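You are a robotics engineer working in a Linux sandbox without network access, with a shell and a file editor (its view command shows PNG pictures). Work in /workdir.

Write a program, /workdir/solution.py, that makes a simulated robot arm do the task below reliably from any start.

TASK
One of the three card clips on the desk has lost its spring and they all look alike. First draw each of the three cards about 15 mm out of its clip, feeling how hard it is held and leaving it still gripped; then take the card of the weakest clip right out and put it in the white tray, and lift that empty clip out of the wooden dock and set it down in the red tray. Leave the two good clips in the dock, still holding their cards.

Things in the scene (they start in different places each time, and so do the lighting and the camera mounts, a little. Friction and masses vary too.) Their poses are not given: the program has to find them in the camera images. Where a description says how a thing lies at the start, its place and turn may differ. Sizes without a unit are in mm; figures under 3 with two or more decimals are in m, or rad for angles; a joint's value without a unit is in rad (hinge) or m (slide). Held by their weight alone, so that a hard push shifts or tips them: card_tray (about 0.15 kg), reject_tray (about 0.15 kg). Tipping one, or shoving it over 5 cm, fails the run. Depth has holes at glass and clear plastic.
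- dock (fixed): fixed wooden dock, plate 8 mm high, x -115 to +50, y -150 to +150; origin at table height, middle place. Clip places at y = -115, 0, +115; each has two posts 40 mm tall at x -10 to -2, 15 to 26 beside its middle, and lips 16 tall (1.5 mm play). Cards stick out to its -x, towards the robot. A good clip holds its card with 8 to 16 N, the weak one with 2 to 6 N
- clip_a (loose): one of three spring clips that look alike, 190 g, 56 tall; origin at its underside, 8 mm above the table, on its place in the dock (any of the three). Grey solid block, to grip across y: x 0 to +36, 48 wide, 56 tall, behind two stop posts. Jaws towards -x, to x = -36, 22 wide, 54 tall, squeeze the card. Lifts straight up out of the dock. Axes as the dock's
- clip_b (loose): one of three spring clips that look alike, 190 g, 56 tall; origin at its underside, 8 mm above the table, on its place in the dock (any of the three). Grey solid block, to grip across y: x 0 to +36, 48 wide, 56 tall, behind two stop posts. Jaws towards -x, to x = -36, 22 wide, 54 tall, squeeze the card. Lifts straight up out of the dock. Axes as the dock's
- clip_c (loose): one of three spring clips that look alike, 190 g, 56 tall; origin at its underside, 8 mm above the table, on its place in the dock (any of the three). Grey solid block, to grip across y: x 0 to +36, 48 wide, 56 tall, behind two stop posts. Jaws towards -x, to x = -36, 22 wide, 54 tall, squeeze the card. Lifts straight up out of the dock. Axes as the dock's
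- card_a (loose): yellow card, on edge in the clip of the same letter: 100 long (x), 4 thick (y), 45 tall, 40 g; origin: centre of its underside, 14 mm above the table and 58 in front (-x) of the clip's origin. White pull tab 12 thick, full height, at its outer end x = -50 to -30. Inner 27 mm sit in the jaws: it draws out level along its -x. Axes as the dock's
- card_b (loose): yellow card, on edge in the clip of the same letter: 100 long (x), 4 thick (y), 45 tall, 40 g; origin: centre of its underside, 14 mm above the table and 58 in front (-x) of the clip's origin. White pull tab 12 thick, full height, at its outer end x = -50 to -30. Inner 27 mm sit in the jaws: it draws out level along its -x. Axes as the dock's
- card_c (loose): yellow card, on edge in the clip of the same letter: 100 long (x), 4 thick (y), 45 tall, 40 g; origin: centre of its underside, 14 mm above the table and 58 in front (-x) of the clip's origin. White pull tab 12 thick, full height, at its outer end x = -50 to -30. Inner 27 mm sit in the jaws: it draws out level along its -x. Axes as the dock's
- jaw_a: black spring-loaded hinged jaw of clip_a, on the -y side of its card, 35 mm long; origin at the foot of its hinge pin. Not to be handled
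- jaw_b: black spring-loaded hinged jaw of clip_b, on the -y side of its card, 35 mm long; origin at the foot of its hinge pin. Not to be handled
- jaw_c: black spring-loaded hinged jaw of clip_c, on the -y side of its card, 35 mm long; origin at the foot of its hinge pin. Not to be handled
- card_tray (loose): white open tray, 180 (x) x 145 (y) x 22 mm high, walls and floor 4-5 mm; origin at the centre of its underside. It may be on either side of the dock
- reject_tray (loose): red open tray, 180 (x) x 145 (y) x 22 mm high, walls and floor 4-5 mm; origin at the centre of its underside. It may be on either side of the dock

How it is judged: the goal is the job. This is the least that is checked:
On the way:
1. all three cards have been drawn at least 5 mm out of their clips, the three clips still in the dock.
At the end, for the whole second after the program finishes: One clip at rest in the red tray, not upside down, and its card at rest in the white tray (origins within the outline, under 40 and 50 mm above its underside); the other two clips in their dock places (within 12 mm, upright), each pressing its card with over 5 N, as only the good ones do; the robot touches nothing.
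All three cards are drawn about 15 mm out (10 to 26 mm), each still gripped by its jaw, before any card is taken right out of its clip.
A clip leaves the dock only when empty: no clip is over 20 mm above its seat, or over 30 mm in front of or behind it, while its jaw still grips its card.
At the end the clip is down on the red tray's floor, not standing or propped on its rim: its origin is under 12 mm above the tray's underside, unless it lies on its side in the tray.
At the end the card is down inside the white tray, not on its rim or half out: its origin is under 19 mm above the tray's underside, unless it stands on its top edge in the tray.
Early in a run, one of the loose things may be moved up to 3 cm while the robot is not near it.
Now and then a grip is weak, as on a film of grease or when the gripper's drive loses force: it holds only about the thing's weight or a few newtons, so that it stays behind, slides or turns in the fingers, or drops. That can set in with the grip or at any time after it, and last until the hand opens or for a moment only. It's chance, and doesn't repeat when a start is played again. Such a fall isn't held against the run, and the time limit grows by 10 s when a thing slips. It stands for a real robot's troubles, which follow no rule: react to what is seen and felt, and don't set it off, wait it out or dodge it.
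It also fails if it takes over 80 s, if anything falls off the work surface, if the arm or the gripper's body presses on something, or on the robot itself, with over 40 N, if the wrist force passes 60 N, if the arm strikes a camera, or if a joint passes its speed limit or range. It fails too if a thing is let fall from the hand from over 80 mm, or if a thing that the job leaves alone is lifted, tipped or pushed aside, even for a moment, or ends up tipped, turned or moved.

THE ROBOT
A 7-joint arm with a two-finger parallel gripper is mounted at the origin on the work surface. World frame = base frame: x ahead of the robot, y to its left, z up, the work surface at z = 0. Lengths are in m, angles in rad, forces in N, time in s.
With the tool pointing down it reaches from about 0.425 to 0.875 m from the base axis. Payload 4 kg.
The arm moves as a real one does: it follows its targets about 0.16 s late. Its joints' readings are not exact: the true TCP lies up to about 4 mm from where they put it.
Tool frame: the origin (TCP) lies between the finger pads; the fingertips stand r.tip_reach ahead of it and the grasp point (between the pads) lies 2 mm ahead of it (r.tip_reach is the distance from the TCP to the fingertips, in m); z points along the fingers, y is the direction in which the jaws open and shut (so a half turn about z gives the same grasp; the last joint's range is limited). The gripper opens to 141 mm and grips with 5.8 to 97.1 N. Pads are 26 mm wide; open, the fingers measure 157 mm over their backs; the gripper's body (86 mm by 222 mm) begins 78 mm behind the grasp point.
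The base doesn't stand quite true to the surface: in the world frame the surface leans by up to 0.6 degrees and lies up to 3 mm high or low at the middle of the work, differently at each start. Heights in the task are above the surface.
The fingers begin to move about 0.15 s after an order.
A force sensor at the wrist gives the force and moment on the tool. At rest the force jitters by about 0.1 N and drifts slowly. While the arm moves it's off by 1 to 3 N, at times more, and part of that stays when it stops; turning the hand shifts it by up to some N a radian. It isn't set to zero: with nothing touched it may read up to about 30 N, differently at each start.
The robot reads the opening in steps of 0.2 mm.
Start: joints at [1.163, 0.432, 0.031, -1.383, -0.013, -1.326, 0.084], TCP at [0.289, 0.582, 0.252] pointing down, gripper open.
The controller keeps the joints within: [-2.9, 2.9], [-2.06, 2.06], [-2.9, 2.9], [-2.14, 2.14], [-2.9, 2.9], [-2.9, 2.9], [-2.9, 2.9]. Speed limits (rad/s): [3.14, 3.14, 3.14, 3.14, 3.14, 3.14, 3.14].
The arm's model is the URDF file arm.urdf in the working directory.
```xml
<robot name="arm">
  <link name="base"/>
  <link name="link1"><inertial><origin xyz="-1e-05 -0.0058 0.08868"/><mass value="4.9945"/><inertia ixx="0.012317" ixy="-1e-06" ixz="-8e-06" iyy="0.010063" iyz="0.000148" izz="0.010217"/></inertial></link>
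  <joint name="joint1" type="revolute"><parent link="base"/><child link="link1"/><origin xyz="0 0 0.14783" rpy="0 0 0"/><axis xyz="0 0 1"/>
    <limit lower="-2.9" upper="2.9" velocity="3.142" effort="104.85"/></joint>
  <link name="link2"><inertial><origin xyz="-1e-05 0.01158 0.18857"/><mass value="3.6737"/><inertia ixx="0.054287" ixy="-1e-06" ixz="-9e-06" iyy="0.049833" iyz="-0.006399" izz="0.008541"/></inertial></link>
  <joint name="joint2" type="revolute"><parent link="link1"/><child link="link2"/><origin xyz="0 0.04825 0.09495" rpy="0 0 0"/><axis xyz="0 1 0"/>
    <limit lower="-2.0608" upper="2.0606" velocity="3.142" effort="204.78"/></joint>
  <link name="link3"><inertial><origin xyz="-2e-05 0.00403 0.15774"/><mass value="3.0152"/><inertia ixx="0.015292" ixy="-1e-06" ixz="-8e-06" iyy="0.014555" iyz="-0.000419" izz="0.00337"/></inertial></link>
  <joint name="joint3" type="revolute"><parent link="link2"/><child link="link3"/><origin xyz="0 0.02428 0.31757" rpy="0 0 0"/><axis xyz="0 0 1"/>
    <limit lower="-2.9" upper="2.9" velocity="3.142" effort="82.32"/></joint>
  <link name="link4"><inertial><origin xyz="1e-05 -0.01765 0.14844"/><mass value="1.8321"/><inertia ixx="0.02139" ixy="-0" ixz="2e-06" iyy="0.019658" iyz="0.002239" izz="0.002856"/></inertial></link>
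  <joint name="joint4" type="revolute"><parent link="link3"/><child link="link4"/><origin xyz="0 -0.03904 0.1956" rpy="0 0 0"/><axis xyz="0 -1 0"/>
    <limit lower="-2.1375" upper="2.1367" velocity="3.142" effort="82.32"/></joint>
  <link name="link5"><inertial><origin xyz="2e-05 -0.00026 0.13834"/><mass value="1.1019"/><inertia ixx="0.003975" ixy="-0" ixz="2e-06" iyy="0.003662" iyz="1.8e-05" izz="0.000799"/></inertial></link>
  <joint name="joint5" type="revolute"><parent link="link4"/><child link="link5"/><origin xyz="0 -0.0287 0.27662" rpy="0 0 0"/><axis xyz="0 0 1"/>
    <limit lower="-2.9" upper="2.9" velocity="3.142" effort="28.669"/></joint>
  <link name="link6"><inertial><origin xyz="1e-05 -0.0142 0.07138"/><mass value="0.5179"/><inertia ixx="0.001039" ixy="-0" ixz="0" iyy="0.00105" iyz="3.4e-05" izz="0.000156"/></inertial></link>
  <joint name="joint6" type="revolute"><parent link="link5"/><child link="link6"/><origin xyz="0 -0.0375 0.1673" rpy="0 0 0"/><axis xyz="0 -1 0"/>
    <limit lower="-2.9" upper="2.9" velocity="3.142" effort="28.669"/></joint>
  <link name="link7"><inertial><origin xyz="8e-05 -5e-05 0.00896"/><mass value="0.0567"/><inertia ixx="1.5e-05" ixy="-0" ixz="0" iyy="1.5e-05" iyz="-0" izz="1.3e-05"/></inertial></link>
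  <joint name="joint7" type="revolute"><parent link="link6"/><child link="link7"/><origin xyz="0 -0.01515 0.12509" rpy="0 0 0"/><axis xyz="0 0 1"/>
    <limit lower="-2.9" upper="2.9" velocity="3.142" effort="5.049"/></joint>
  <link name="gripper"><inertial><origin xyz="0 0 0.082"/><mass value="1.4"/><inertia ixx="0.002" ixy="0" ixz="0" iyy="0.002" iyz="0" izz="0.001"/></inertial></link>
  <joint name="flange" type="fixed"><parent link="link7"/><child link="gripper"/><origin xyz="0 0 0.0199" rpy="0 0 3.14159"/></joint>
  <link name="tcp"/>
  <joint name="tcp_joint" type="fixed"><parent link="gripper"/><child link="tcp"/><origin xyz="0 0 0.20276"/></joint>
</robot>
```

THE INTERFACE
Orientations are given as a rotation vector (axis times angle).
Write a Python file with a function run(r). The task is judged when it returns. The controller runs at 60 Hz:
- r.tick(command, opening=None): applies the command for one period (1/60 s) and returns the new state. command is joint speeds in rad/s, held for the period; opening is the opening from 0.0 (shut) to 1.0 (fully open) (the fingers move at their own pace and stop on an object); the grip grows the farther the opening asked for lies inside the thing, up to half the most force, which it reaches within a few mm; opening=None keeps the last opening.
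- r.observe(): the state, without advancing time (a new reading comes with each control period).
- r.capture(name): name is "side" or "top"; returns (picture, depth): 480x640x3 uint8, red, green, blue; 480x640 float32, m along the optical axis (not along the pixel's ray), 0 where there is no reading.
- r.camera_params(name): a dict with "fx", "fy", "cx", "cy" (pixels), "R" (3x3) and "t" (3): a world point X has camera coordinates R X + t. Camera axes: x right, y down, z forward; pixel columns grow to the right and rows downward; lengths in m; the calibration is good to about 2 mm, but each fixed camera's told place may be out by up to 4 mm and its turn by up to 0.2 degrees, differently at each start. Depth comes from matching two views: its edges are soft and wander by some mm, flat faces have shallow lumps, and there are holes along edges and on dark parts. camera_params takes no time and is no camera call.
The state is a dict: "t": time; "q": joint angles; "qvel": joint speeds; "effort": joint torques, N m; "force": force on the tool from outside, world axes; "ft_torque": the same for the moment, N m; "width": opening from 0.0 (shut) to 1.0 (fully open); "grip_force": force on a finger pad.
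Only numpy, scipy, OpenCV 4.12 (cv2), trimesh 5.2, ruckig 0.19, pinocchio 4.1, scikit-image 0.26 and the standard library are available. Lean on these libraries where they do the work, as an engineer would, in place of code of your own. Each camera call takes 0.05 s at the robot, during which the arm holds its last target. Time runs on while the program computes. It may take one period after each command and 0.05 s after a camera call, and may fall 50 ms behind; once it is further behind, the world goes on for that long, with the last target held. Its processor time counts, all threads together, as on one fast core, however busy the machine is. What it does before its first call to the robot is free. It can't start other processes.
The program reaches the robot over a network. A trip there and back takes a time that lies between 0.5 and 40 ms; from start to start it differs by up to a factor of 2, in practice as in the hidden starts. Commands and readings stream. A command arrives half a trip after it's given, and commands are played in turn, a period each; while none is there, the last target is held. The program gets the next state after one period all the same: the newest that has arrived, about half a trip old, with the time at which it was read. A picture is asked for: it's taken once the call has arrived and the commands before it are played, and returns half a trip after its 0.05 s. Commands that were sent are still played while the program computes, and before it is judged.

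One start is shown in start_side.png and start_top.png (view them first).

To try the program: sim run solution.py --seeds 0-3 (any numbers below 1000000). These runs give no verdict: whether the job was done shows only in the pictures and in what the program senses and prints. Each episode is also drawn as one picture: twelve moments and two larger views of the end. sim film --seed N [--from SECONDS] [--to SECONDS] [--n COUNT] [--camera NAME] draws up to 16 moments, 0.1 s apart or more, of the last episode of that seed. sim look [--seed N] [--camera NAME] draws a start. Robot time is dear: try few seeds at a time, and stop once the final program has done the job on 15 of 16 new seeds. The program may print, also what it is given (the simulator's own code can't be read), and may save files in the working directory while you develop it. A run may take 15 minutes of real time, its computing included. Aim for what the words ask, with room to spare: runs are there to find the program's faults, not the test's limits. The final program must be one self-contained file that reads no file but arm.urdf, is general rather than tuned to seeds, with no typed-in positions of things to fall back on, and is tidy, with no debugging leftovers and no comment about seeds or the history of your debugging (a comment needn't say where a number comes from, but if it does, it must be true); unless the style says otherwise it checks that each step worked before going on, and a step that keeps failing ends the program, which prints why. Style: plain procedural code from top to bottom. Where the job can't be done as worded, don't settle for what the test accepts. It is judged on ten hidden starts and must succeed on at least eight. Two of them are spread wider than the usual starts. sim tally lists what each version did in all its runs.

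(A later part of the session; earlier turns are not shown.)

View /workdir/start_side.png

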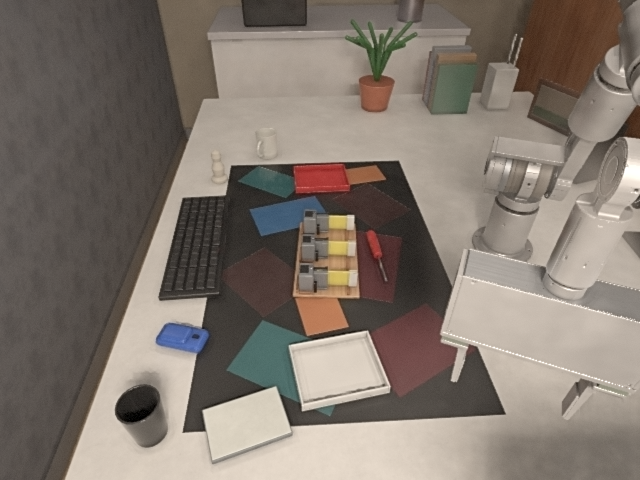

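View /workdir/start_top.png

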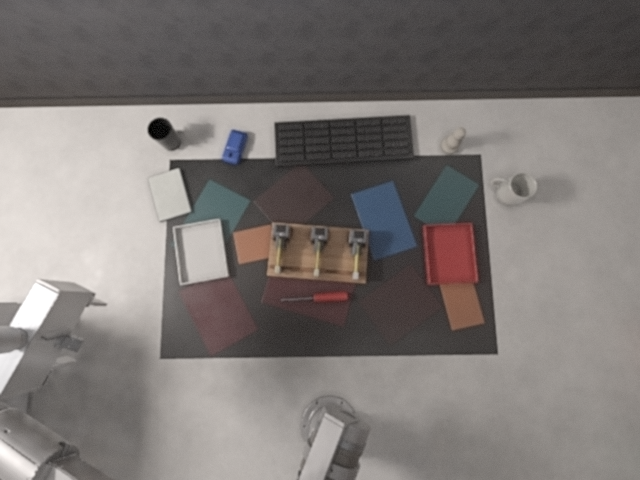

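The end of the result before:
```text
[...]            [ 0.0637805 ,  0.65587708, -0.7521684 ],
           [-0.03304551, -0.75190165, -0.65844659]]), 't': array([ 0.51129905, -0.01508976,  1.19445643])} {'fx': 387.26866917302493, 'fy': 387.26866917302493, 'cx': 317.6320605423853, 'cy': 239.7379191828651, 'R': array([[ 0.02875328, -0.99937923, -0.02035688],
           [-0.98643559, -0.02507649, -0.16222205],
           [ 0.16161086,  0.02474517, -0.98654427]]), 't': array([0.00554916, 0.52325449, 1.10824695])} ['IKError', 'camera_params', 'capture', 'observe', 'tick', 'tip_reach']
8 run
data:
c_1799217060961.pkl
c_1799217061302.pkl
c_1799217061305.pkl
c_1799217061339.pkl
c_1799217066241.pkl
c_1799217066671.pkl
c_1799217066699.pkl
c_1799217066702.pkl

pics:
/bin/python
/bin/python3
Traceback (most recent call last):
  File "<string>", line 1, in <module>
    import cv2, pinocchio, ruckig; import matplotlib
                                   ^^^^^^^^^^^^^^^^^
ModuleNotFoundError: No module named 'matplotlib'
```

```bash
cd /workdir; cat > v.py <<'E'
import pickle,glob,numpy as np,cv2
fs=sorted(glob.glob('data/c_*.pkl'))
D=[pickle.load(open(f,'rb')) for f in fs]
def cloud(dep,p):
    v,u=np.indices(dep.shape)
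    c=np.stack([(u-p['cx'])/p['fx']*dep,(v-p['cy'])/p['fy']*dep,dep],-1)
    return (c-p['t'])@p['R']
if __name__=='__main__':
    for n in('top','side'):
        ims=[d[n][0][0][100:440,100:540,::-1] for d in D]
        cv2.imwrite(n+'s.png',np.vstack([np.hstack(ims[:4]),np.hstack(ims[4:8])]))
    rows=[]
    for d in D[:2]:
      for n,(a,b) in(('top',(200,260)),('side',(195,270))):
        im,dep=d[n][0]; P=cloud(dep,d[n+'_p'])
        h=cv2.applyColorMap(np.clip((P[...,2]+.01)/.09*255,0,255).astype(np.uint8),cv2.COLORMAP_TURBO);h[dep==0]=0
        rows.append(np.vstack([cv2.resize(x[a:a+115,b:b+120],None,fx=4,fy=4,interpolation=cv2.INTER_NEAREST) for x in(im[...,::-1],h)]))
    cv2.imwrite('z.png',np.hstack(rows))
E
python v.py
```

View /workdir/tops.png

View /workdir/sides.png

View /workdir/z.png

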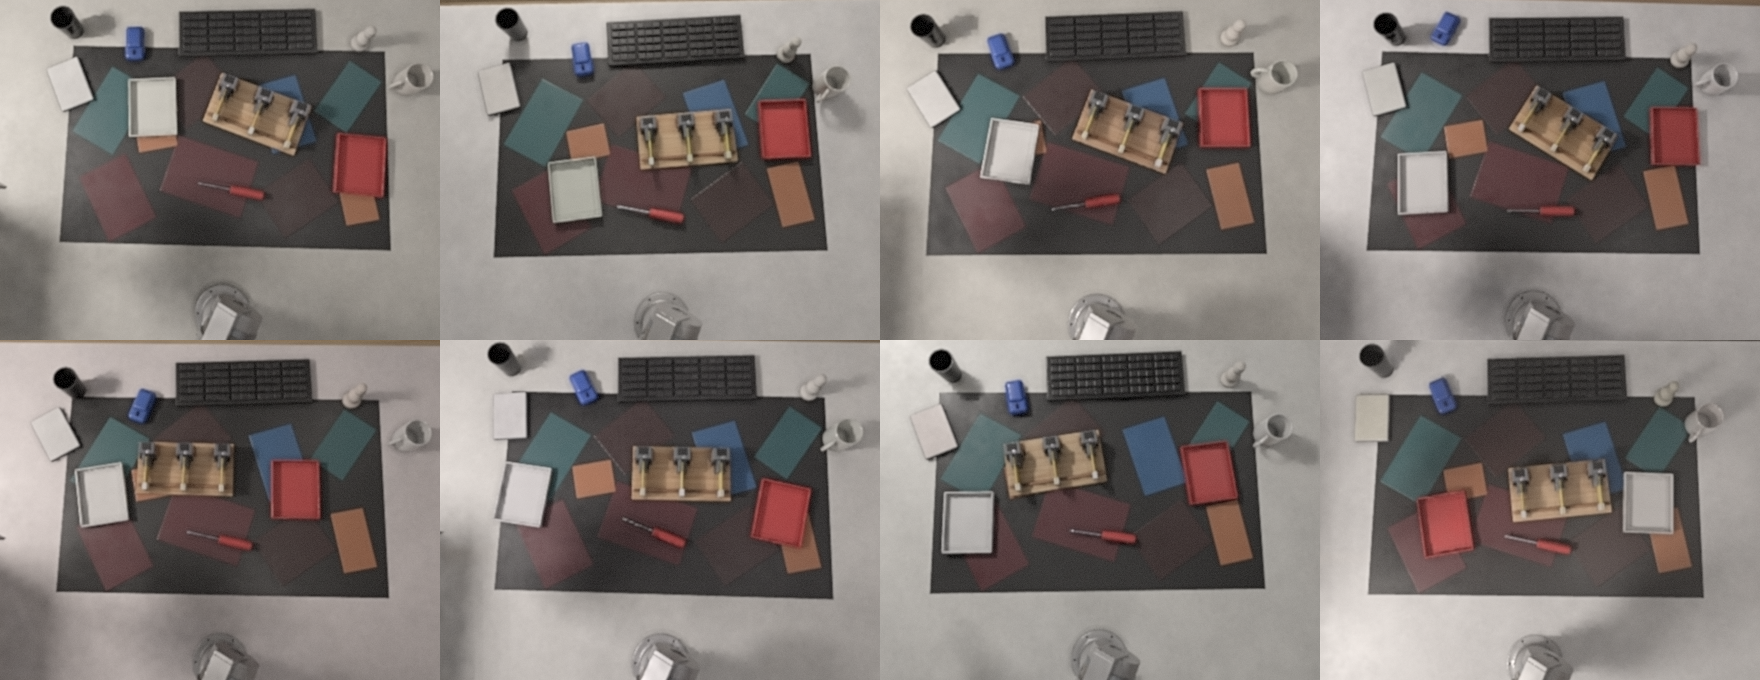

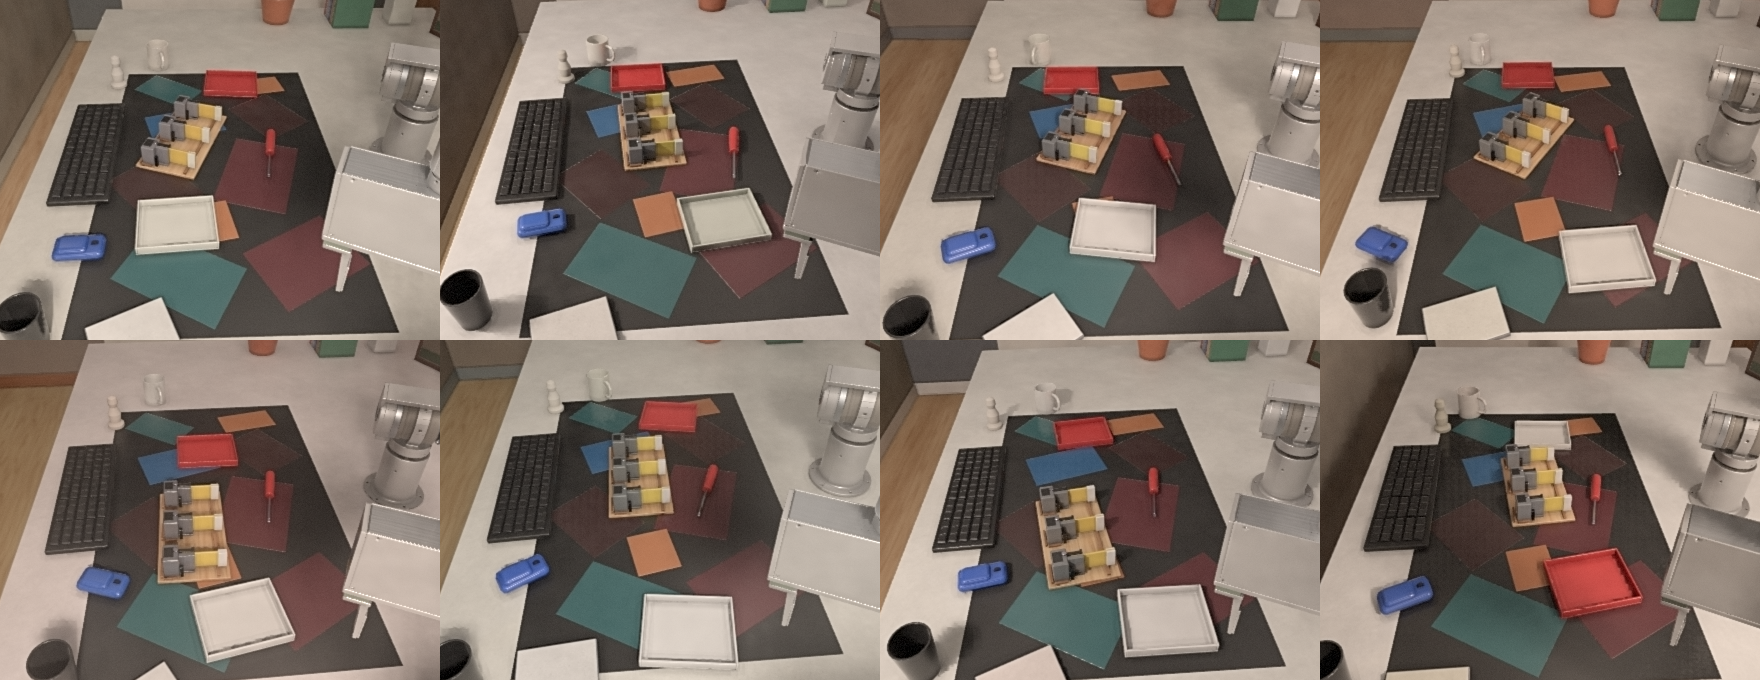

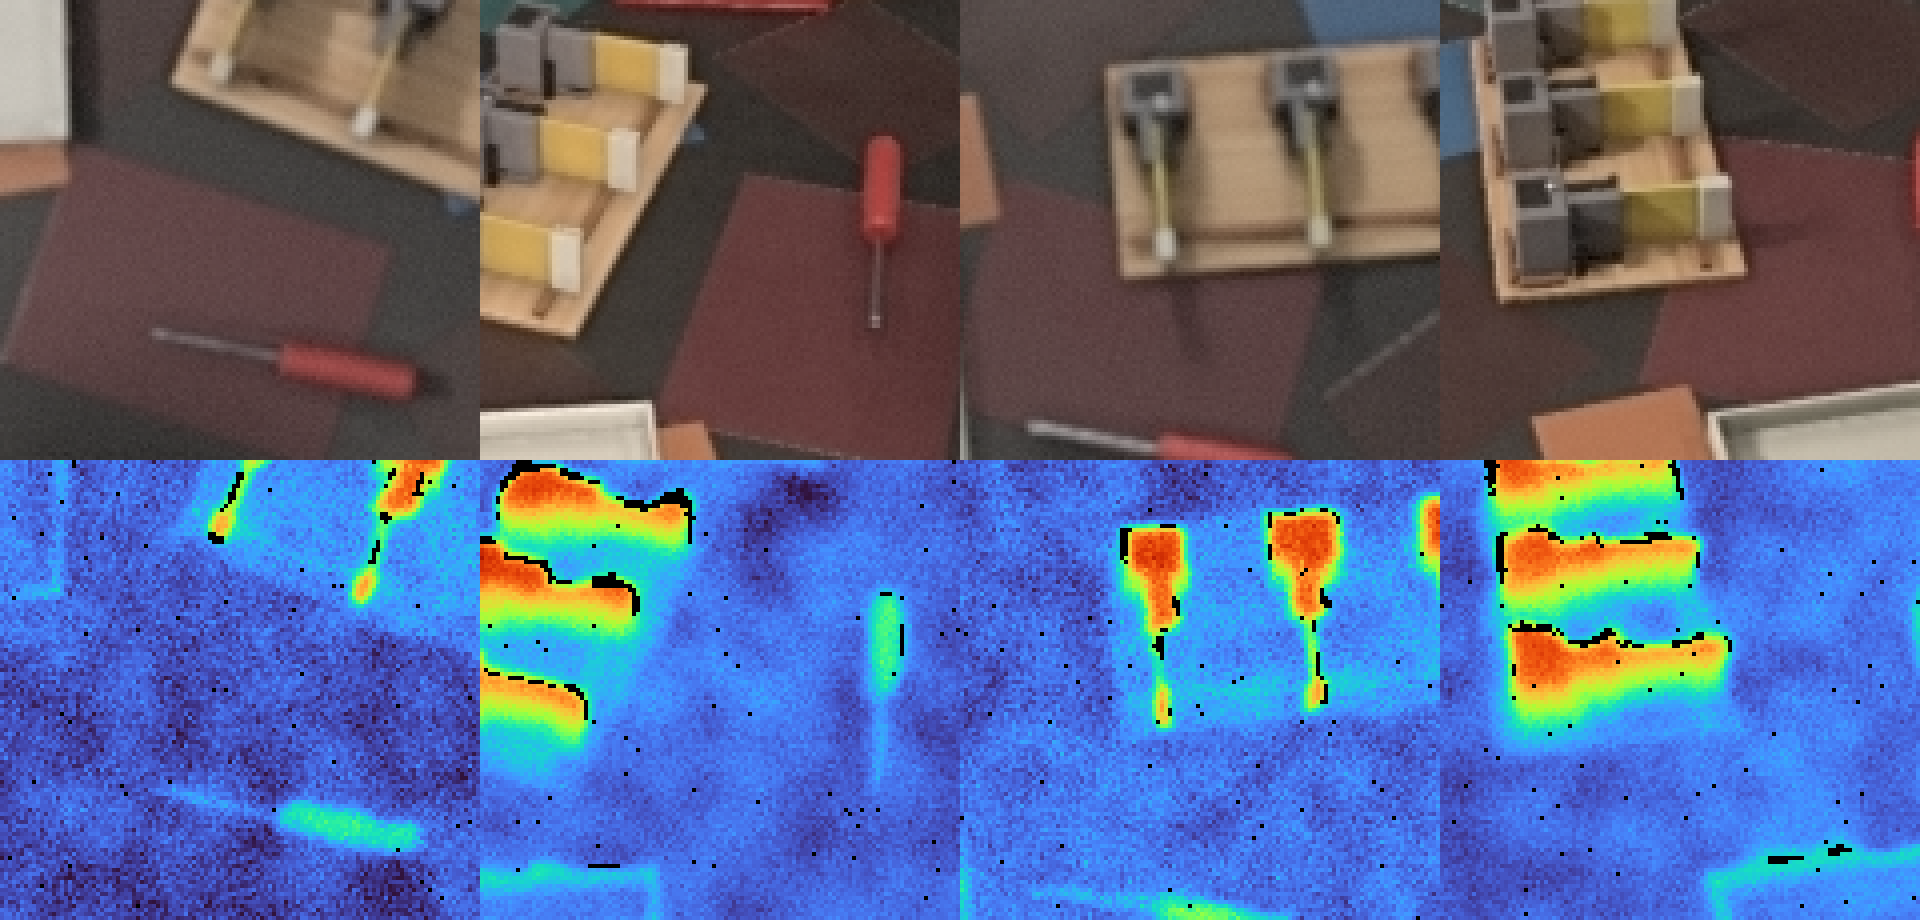

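```bash
cd /workdir; cat > p_head.py <<'E'
"""Find the weak card clip by drawing each card, then clear its card and the clip into the trays.

Poses are (x, y, yaw) on the table; heights are above the table. Units: m, rad, N, s.
"""
from types import SimpleNamespace

import cv2
import numpy as np
import pinocchio as pin
import ruckig
from scipy import ndimage, optimize

cv2.setNumThreads(1)

# Boxes are (x from, x to, y from, y to, height) in the thing's own frame.
DOCK_BOX = (-0.115, 0.050, -0.150, 0.150, 0.008)
TRAY_BOX = (-0.090, 0.090, -0.0725, 0.0725, 0.022)
PLACES = (0.115, 0.0, -0.115)     # y of the clips in the dock
TAB_X = -0.098                    # middle of the pull tab of an undrawn card, in the dock
CARD_MID_H = 0.0365               # half way up a card in its clip

CELL = 0.003                      # cell of the table map that is searched
MAP_X, MAP_Y = np.meshgrid(np.arange(0.20, 1.0, CELL), np.arange(-0.70, 0.70, CELL), indexing="ij")


class Failure(Exception):
    """A step that kept failing."""

E
cat > p_vis.py <<'E'

# ---------------------------------------------------------------- seeing

def place(pose, x, y):
    """Table coordinates of the point (x, y) of a frame."""
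    c, s = np.cos(pose[2]), np.sin(pose[2])
    return pose[0] + c * x - s * y, pose[1] + s * x + c * y


def local(pose, x, y):
    """Coordinates in a frame of the table point (x, y)."""
    c, s = np.cos(pose[2]), np.sin(pose[2])
    return c * (x - pose[0]) + s * (y - pose[1]), c * (y - pose[1]) - s * (x - pose[0])


def inside(box, x, y, margin=0.0):
    return (x > box[0] - margin) & (x < box[1] + margin) & (y > box[2] - margin) & (y < box[3] + margin)


def fit_table(points):
    """Plane z = a x + b y + c through the bare table."""
    p = points[::5, ::5].reshape(-1, 3)
    p = p[(p[:, 0] > 0.3) & (p[:, 0] < 0.85) & (abs(p[:, 1]) < 0.5)]
    rows = np.c_[p[:, :2], np.ones(len(p))]
    plane = np.zeros(3)
    for band in (0.02, 0.01, 0.005, 0.004, 0.004):
        near = abs(p[:, 2] - rows @ plane) < band
        plane = np.linalg.lstsq(rows[near], p[near, 2], rcond=None)[0]
    return plane


def make_view(picture, depth, camera, table=None):
    """A picture with the table coordinates and the height of each pixel."""
    holes = depth == 0
    depth = np.where(holes, cv2.dilate(depth, np.ones((3, 3))), depth)
    v, u = np.indices(depth.shape, dtype=np.float32)
    rays = np.dstack([(u - camera["cx"]) / camera["fx"] * depth, (v - camera["cy"]) / camera["fy"] * depth, depth])
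    points = cv2.transform(rays.astype(np.float32), np.c_[camera["R"].T, -camera["R"].T @ camera["t"]])
    if table is None:
        table = fit_table(points)
    height = (points[..., 2] - points[..., :2] @ table[:2] - table[2]).astype(np.float32)
    height[depth == 0] = 0.0
    return SimpleNamespace(rgb=picture.astype(np.float32), camera=camera, table=table,
                           x=points[..., 0], y=points[..., 1], height=height)


def project(view, x, y, h):
    """Pixel (column, row) of points above the table."""
    cam = view.camera
    x, y, h = np.broadcast_arrays(x, y, h)
    z = h + view.table[0] * x + view.table[1] * y + view.table[2]
    p = np.stack([x, y, z], -1) @ cam["R"].T + cam["t"]
    return cam["fx"] * p[..., 0] / p[..., 2] + cam["cx"], cam["fy"] * p[..., 1] / p[..., 2] + cam["cy"]


def read_pixels(image, u, v):
    return cv2.remap(image, u.astype(np.float32), v.astype(np.float32), cv2.INTER_LINEAR,
                     borderMode=cv2.BORDER_REPLICATE)


def sample(view, image, x, y, h):
    """Values of an image of the view at a 2-D array of points above the table."""
    return read_pixels(image, *project(view, x, y, h))


def is_red(rgb):
    return (rgb[..., 0] > 1.8 * rgb[..., 1:].max(-1)) & (rgb[..., 0] > 90)


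def is_white(rgb):
    return (rgb.min(-1) > 0.72 * rgb.max(-1)) & (rgb.max(-1) > 110)


def best_match(layers, draw_templates, reach, yaws):
    """Pose and score of the best summed correlation of table maps with turned templates."""
    n = int(reach / CELL)
    gx, gy = np.mgrid[-n:n + 1, -n:n + 1] * CELL
    best = (None, -np.inf)
    for yaw in yaws:
        templates = draw_templates(*local((0, 0, yaw), gx, gy))
        score = sum(cv2.matchTemplate(layer.astype(np.float32), template.astype(np.float32), cv2.TM_CCORR)
                    for layer, template in zip(layers, templates))
        i, j = np.unravel_index(score.argmax(), score.shape)
        if score[i, j] > best[1]:
            best = (np.array([MAP_X[i + n, j + n], MAP_Y[i + n, j + n], yaw]), score[i, j])
    return best


def unit(mask):
    return mask / mask.sum()


def fit_outline(view, pose, box):
    """Refine a pose so that the box's silhouette lies on colour edges."""
    x, y, h = np.array([(x, y, h) for x in box[:2] for y in box[2:4] for h in (0.0, box[4])]).T
    corners = np.c_[project(view, *place(pose, x, y), h)]
    hull = cv2.convexHull(corners.astype(np.float32), returnPoints=False).ravel()
    steps = np.linspace(0.05, 0.95, 30)

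    def contrast(change, gap):
        start = np.c_[project(view, *place(pose + change * (0.001, 0.001, 0.005), x, y), h)][hull]
        side = np.roll(start, -1, 0) - start
        length = np.linalg.norm(side, axis=1)
        normal = (side[:, ::-1] * (1, -1) / length[:, None])[:, None] * gap
        edge = start[:, None] + steps[:, None] * side[:, None]
        a, b = (read_pixels(view.rgb, p[..., 0], p[..., 1]) for p in (edge + normal, edge - normal))
        return -np.linalg.norm(a - b, axis=-1).mean(1) @ length

    change = np.zeros(3)
    for gap in (3.0, 1.5, 0.8):
        simplex = change + np.vstack([np.zeros(3), 1.5 * gap * np.eye(3)])
        change = optimize.minimize(contrast, change, (gap,), "Nelder-Mead",
                                   options=dict(initial_simplex=simplex, xatol=0.1, fatol=np.inf)).x
    return pose + change * (0.001, 0.001, 0.005)


def find_dock(top):
    """The dock's pose, from the row of three tall clips and then the plate's outline."""
    def templates(x, y):
        across = np.min([abs(y - p) for p in PLACES], axis=0)
        clips = inside((0, 0.036, -0.024, 0.024), x, across) | inside((-0.036, 0, -0.011, 0.011), x, across)
        tabs = inside((-0.108, -0.088, -0.006, 0.006), x, across)
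        bare = inside(DOCK_BOX, x, y, 0.01) & ~clips & ((across > 0.012) | (x > 0))
        return [unit(clips | tabs) - 2 * unit(bare)]

    height = sample(top, top.height, MAP_X, MAP_Y, 0.06)
    pose, score = best_match([(height > 0.035) & (height < 0.085)], templates, 0.2, np.radians(np.arange(-75, 76, 3)))
    if score < 0.45:
        raise Failure("no dock with three clips in view")
    return fit_outline(top, pose, DOCK_BOX)


def find_tray(top, has_colour):
    """Pose of the tray of a colour, or None: a patch of that colour with a raised rim."""
    def templates(x, y):
        floor = inside(TRAY_BOX, x, y, -0.014)
        rim = inside(TRAY_BOX, x, y, 0.002) & ~inside(TRAY_BOX, x, y, -0.007)
        around = inside(TRAY_BOX, x, y, 0.020) & ~inside(TRAY_BOX, x, y, 0.008)
        return [unit(inside(TRAY_BOX, x, y)) - 0.3 * unit(around), unit(rim) - 0.5 * unit(floor) - 0.5 * unit(around)]

    height = sample(top, top.height, MAP_X, MAP_Y, 0.015)
    colour = has_colour(sample(top, top.rgb, MAP_X, MAP_Y, 0.015)) & (height < 0.04)
    relief = np.where(height < 0.04, np.clip(height, 0, 0.015), 0) / 0.015
    pose, score = best_match([colour, relief], templates, 0.145, np.radians(np.arange(-90, 90, 6)))
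    print('tray score', score)
    return fit_outline(top, pose, TRAY_BOX) if score > 0.9 else None

E
cat p_head.py p_vis.py > vis.py
cat > t1.py <<'E'
from v import *; from vis import *; import time
out=[]
for d in D:
    t=time.process_time()
    top=make_view(*d['top'][0],d['top_p']); side=make_view(*d['side'][0],d['side_p']);t1=time.process_time()
    dk=find_dock(top); ds=fit_outline(side,dk,DOCK_BOX);t2=time.process_time()
    w=find_tray(top,is_white); rd=find_tray(top,is_red);t3=time.process_time()
    np.set_printoptions(precision=4,suppress=True)
    print(dk,(ds-dk)*1000,top.table@[.6,0,1],side.table@[.6,0,1],top.table[:2],side.table[:2],w,rd,round(t1-t,2),round(t2-t1,2),round(t3-t2,2))
    row=[]
    for v,p in((top,dk),(side,ds)):
        x,y=np.mgrid[.07:-.15:-.001,.17:-.17:-.001]
        im=sample(v,v.rgb,*place(p,x,y),.008 if v is side else .06).astype(np.uint8)[...,::-1].copy()
        if v is side: cv2.rectangle(im,(20,20),(320,185),(0,255,0),1)
        else:
          for k in (55,170,285): cv2.rectangle(im,(k-24,34),(k+24,70),(0,255,0),1);cv2.rectangle(im,(k-6,158),(k+6,178),(0,255,0),1)
        row.append(im[:220,:340])
    for p in (w,rd):
        x,y=np.mgrid[.11:-.11:-.001,.1:-.1:-.001]
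        im=sample(top,top.rgb,*place(p,x,y),.022).astype(np.uint8)[...,::-1].copy(); cv2.rectangle(im,(27,20),(173,200),(0,255,0),1);row.append(im[:220,:200])
    out.append(np.hstack(row))
cv2.imwrite('z.png',np.hstack([np.vstack(out[:4]),np.vstack(out[4:8])]))
E
OMP_NUM_THREADS=1 python t1.py
```

View /workdir/z.png

```text
tray score 1.3445668
tray score 1.428822
[ 0.6298 -0.1066 -0.3445] [-0.9606  2.2663 -2.5522] 0.00045504334302533516 0.003272451108670779 [0.0096 0.0001] [ 0.0094 -0.0028] [0.6124 0.2306 0.0581] [ 0.4462 -0.4092 -0.0721] 0.04 0.09 0.25
tray score 1.4225643
tray score 1.4444562
[ 0.5669 -0.0775  0.0644] [  3.0436 -10.3453   0.4052] 0.0010670245292287456 0.00041463564576062033 [-0.0095  0.0027] [-0.0134 -0.0026] [0.3857 0.2639 0.1094] [ 0.5601 -0.3823  0.0126] 0.02 0.09 0.25
tray score 1.338075
tray score 1.4174805
[ 0.5899 -0.1059 -0.3652] [-3.4709 -5.0669  2.5166] 0.012150050123929184 -0.0011801813012187437 [-0.0013  0.0066] [-0.0028  0.0057] [ 0.4995  0.2593 -0.1436] [ 0.5996 -0.3855 -0.0062] 0.01 0.09 0.24
tray score 1.3158076
tray score 1.417743
[ 0.5893 -0.0993 -0.5427] [3.5775 2.948  3.4456] 0.007243891043884607 -0.00010629763641964896 [0.0033 0.006 ] [0.0031 0.0074] [0.3982 0.3416 0.0742] [ 0.5554 -0.4266  0.    ] 0.01 0.09 0.24
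tray score 1.385715
tray score 1.3383241
[ 0.6044  0.1182 -0.0152] [ 2.9423 -2.2999  4.8056] 0.001860470278981785 -0.0018741049888145607 [-0.0088 -0.0024] [-0.0096 -0.0001] [0.4859 0.3759 0.1704] [ 0.5099 -0.2225  0.0033] 0.01 0.09 0.25
tray score 1.3485451
tray score 1.4693611
[ 0.584  -0.0489  0.0087] [ 3.8587 -4.4496 -0.3918] 0.005664688657224982 -0.0010310643003998375 [0.0052 0.0067] [0.0023 0.007 ] [ 0.4738  0.4342 -0.1246] [ 0.4383 -0.3486 -0.1999] 0.01 0.09 0.24
tray score 1.383498
tray score 1.4159708
[0.6122 0.1373 0.1478] [ 0.2043  2.7857 -0.5555] -0.0010518784486910808 -0.002211469917860181 [-0.0011  0.0093] [-0.0002  0.0091] [ 0.4006  0.3918 -0.0054] [ 0.5408 -0.3428  0.1222] 0.01 0.09 0.25
tray score 1.4156648
tray score 1.3467305
[ 0.5386 -0.0675  0.1105] [ 2.0835  3.5573 -2.4856] 0.0020235324659394803 0.006040303147705101 [-0.0095 -0.0019] [-0.008  -0.0005] [ 0.4704 -0.3403 -0.03  ] [0.3982 0.274  0.1917] 0.01 0.09 0.24
```

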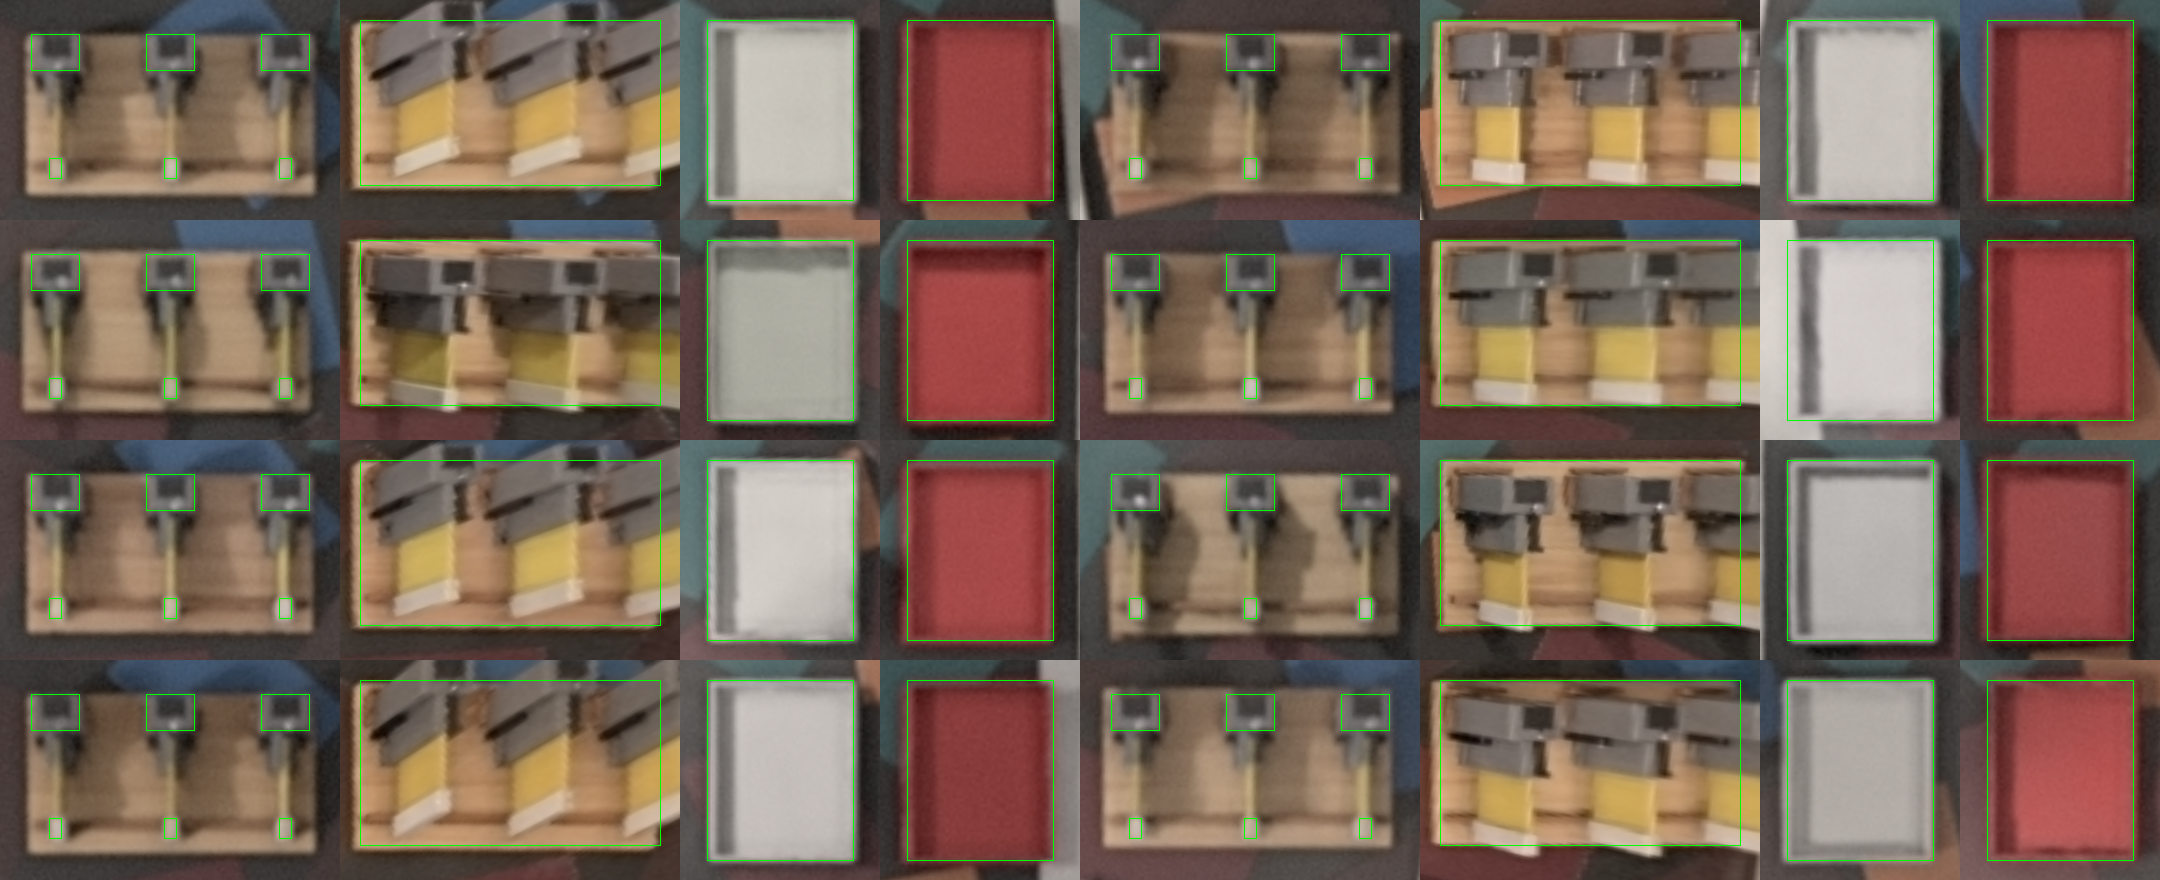

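```bash
cd /workdir; python - <<'E'
s=open('p_vis.py').read()
a=s.index('def make_view'); b=s.index('def project')
s=s[:a]+'''def make_view(picture, depth, camera, table=None):
    """A picture with the height of each pixel; table is the plane as this camera's depth shows it."""
    depth = np.where(depth == 0, cv2.dilate(depth, np.ones((3, 3))), depth)
    v, u = np.indices(depth.shape, dtype=np.float32)
    rays = np.dstack([(u - camera["cx"]) / camera["fx"] * depth, (v - camera["cy"]) / camera["fy"] * depth, depth])
    points = cv2.transform(rays.astype(np.float32), np.c_[camera["R"].T, -camera["R"].T @ camera["t"]])
    if table is None:
        table = fit_table(points)
    height = (points[..., 2] - points[..., :2] @ table[:2] - table[2]).astype(np.float32)
    height[depth == 0] = 0.0
    return SimpleNamespace(rgb=picture.astype(np.float32), camera=camera, table=table, height=height)


def table_z(table, x, y):
    """World z of the table. Depth gives the lean well, but the level less well than it is known."""
    return table[0] * (x - WORK_MIDDLE_X) + table[1] * y


'''+s[b:]
s=s.replace("z = h + view.table[0] * x + view.table[1] * y + view.table[2]","z = h + table_z(view.table, x, y)").replace("    print('tray score', score)\n","")
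open('p_vis.py','w').write(s)
s=open('p_head.py').read()
s=s.replace("CELL =","WORK_MIDDLE_X = 0.55\nCELL =")
open('p_head.py','w').write(s)
E
cat p_head.py p_vis.py > vis.py; OMP_NUM_THREADS=1 python t1.py | cut -c1-60
cat > e1.py <<'E'
import pickle,time
DT=1/60
model=pin.buildModelFromUrdf('arm.urdf'); data=model.createData(); TCP=model.getFrameId('tcp')
def rot(yaw): return pin.rpy.rpyToMatrix(0,np.pi,yaw)
def fk(q):
    pin.framesForwardKinematics(model,data,q); return data.oMf[TCP].copy()
def run(r):
    top=make_view(*r.capture('top'),r.camera_params('top')); side=make_view(*r.capture('side'),r.camera_params('side'))
    dk=find_dock(top); ds=fit_outline(side,dk,DOCK_BOX); dock=(2*dk+ds)/3
    s=r.observe(); S=SimpleNamespace(q=s['q'].copy(),s=s,tag='',op=1.0); T=fk(S.q); print(T)
    yaw0=np.arctan2(-T.rotation[0,1],T.rotation[1,1]); print(yaw0)
    flip=np.pi*round((yaw0-1.16)/np.pi); print(flip)
    S.p=np.r_[T.translation,yaw0]; L=[]
    def step(p):
        q=S.q.copy()
        for _ in range(2):
            T=fk(q); e=np.r_[p[:3]-T.translation,pin.log3(rot(p[3])@T.rotation.T)]
            J=pin.computeFrameJacobian(model,data,q,TCP,pin.LOCAL_WORLD_ALIGNED); J[:,2]=0
            q+=np.linalg.solve(J.T@J+1e-6*np.eye(7),J.T@e)
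        v=np.clip((q-S.q)/DT,-2.5,2.5); S.q+=v*DT; S.p=p.copy(); S.s=r.tick(v,S.op)
        T=fk(S.s['q']); L.append(dict(S.s,tag=S.tag,cmd=p.copy(),qc=S.q.copy(),pos=T.translation,rot=pin.log3(T.rotation@rot(p[3]).T)))
    def move(p,v=.4,a=1.):
        d=p-S.p; p0=S.p.copy(); n=max(np.linalg.norm(d[:3]),abs(d[3])*.3,1e-6)
        i=ruckig.InputParameter(1); i.target_position=[n]; i.max_velocity=[v]; i.max_acceleration=[a]; i.max_jerk=[10*a]
        tr=ruckig.Trajectory(1); ruckig.Ruckig(1).calculate(i,tr)
        for t in np.arange(DT,tr.duration+DT,DT): step(p0+d*tr.at_time(t)[0][0]/n)
    def wait(t):
        for _ in range(int(t*60)): step(S.p)
    def P(x,y,h): return np.r_[place(dock,x,y),h,dock[2]+flip]
    S.op=.04/.141
    S.tag='go';move(P(TAB_X,.115,.11));wait(.7)
    S.tag='air-x';move(P(TAB_X-.015,.115,.11),.012);wait(.7)
    S.tag='air+x';move(P(TAB_X,.115,.11),.012);wait(.7)
    S.tag='air+y';move(P(TAB_X,.12,.11),.005);wait(.7)
    S.tag='air-y';move(P(TAB_X,.115,.11),.005);wait(.7)
    for y in PLACES:
        S.tag='over';move(P(TAB_X,y,.11));S.tag='down';move(P(TAB_X,y,.038),.15);wait(.6)
        f0=S.s['force'].copy(); S.tag='close'; ey=np.array([-np.sin(dock[2]),np.cos(dock[2]),0,0]);ex=np.array([ey[1],-ey[0],0,0])
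        for k in range(170):
            S.op=max(.004,.04-k*DT*.02)/.141
            step(S.p+ey*np.clip((S.s['force']-f0)@ey[:3]*.003,-.015,.015)*DT)
        S.tag='hold';wait(.3)
        S.tag='pull';move(S.p-.015*ex,.012);S.tag='stop';wait(.8)
        S.tag='open';S.op=.04/.141;wait(.8)
        S.tag='up';move(S.p+[0,0,.07,0]);wait(.2)
    pickle.dump((dock,L,r.capture('side'),r.capture('top'),side,top,dk,ds),open('data/e_%d.pkl'%(time.time()*1000),'wb'))
E
cat vis.py e1.py > x1.py; sim run x1.py --seeds 0-1
```

```text
[ 0.6298 -0.1066 -0.345 ] [-0.922  -0.9614 -3.2594] 0.000455
[ 0.5671 -0.0775  0.0637] [  2.787  -11.497    1.8203] 0.001
[ 0.5921 -0.1058 -0.3642] [-5.7112 -4.0306  1.8903] 0.012150
[ 0.5905 -0.0993 -0.5401] [2.3495 3.4143 0.8298] 0.007243891
[ 0.6046  0.1182 -0.0149] [ 2.6767 -1.354   4.9906] 0.001860
[ 0.5848 -0.0488  0.0067] [ 3.0339 -3.2993  3.3968] 0.005664
[0.6119 0.1373 0.1502] [ 1.6602 -3.3681  1.68  ] -0.00105187
[ 0.5387 -0.0675  0.1087] [ 1.0154 -3.1308 -0.4254] 0.002023
seed 0: ran (38.42 s, 0.1 s of it while the program computed)
  peaks (forces smoothed over 0.04 s; joint_speed as a share of its limit): {'wrist_N': 13.8, 'joint_speed': 0.24}
  printed:
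      R =
       0.444173    0.895934 -0.00356137
       0.895939   -0.444159  0.00408507
     0.00207814 -0.00500525   -0.999985
      p = 0.286623 0.584428 0.252182
    
    -2.031038075384023
    -3.141592653589793
seed 1: ran (38.38 s, 0.17 s of it while the program computed)
  peaks (forces smoothed over 0.04 s; joint_speed as a share of its limit): {'wrist_N': 13.56, 'joint_speed': 0.27}
  printed:
      R =
        0.440465     0.897768  -0.00171404
        0.897769    -0.440466 -0.000314034
     -0.00103691   -0.0014005    -0.999998
      p = 0.285233 0.583945 0.252306
    
    -2.0269147020920952
    -3.141592653589793
seed 0 drawn, picture: /workdir/pics/film_10_0.png
seed 1 drawn, picture: /workdir/pics/film_10_1.png
2 run
```

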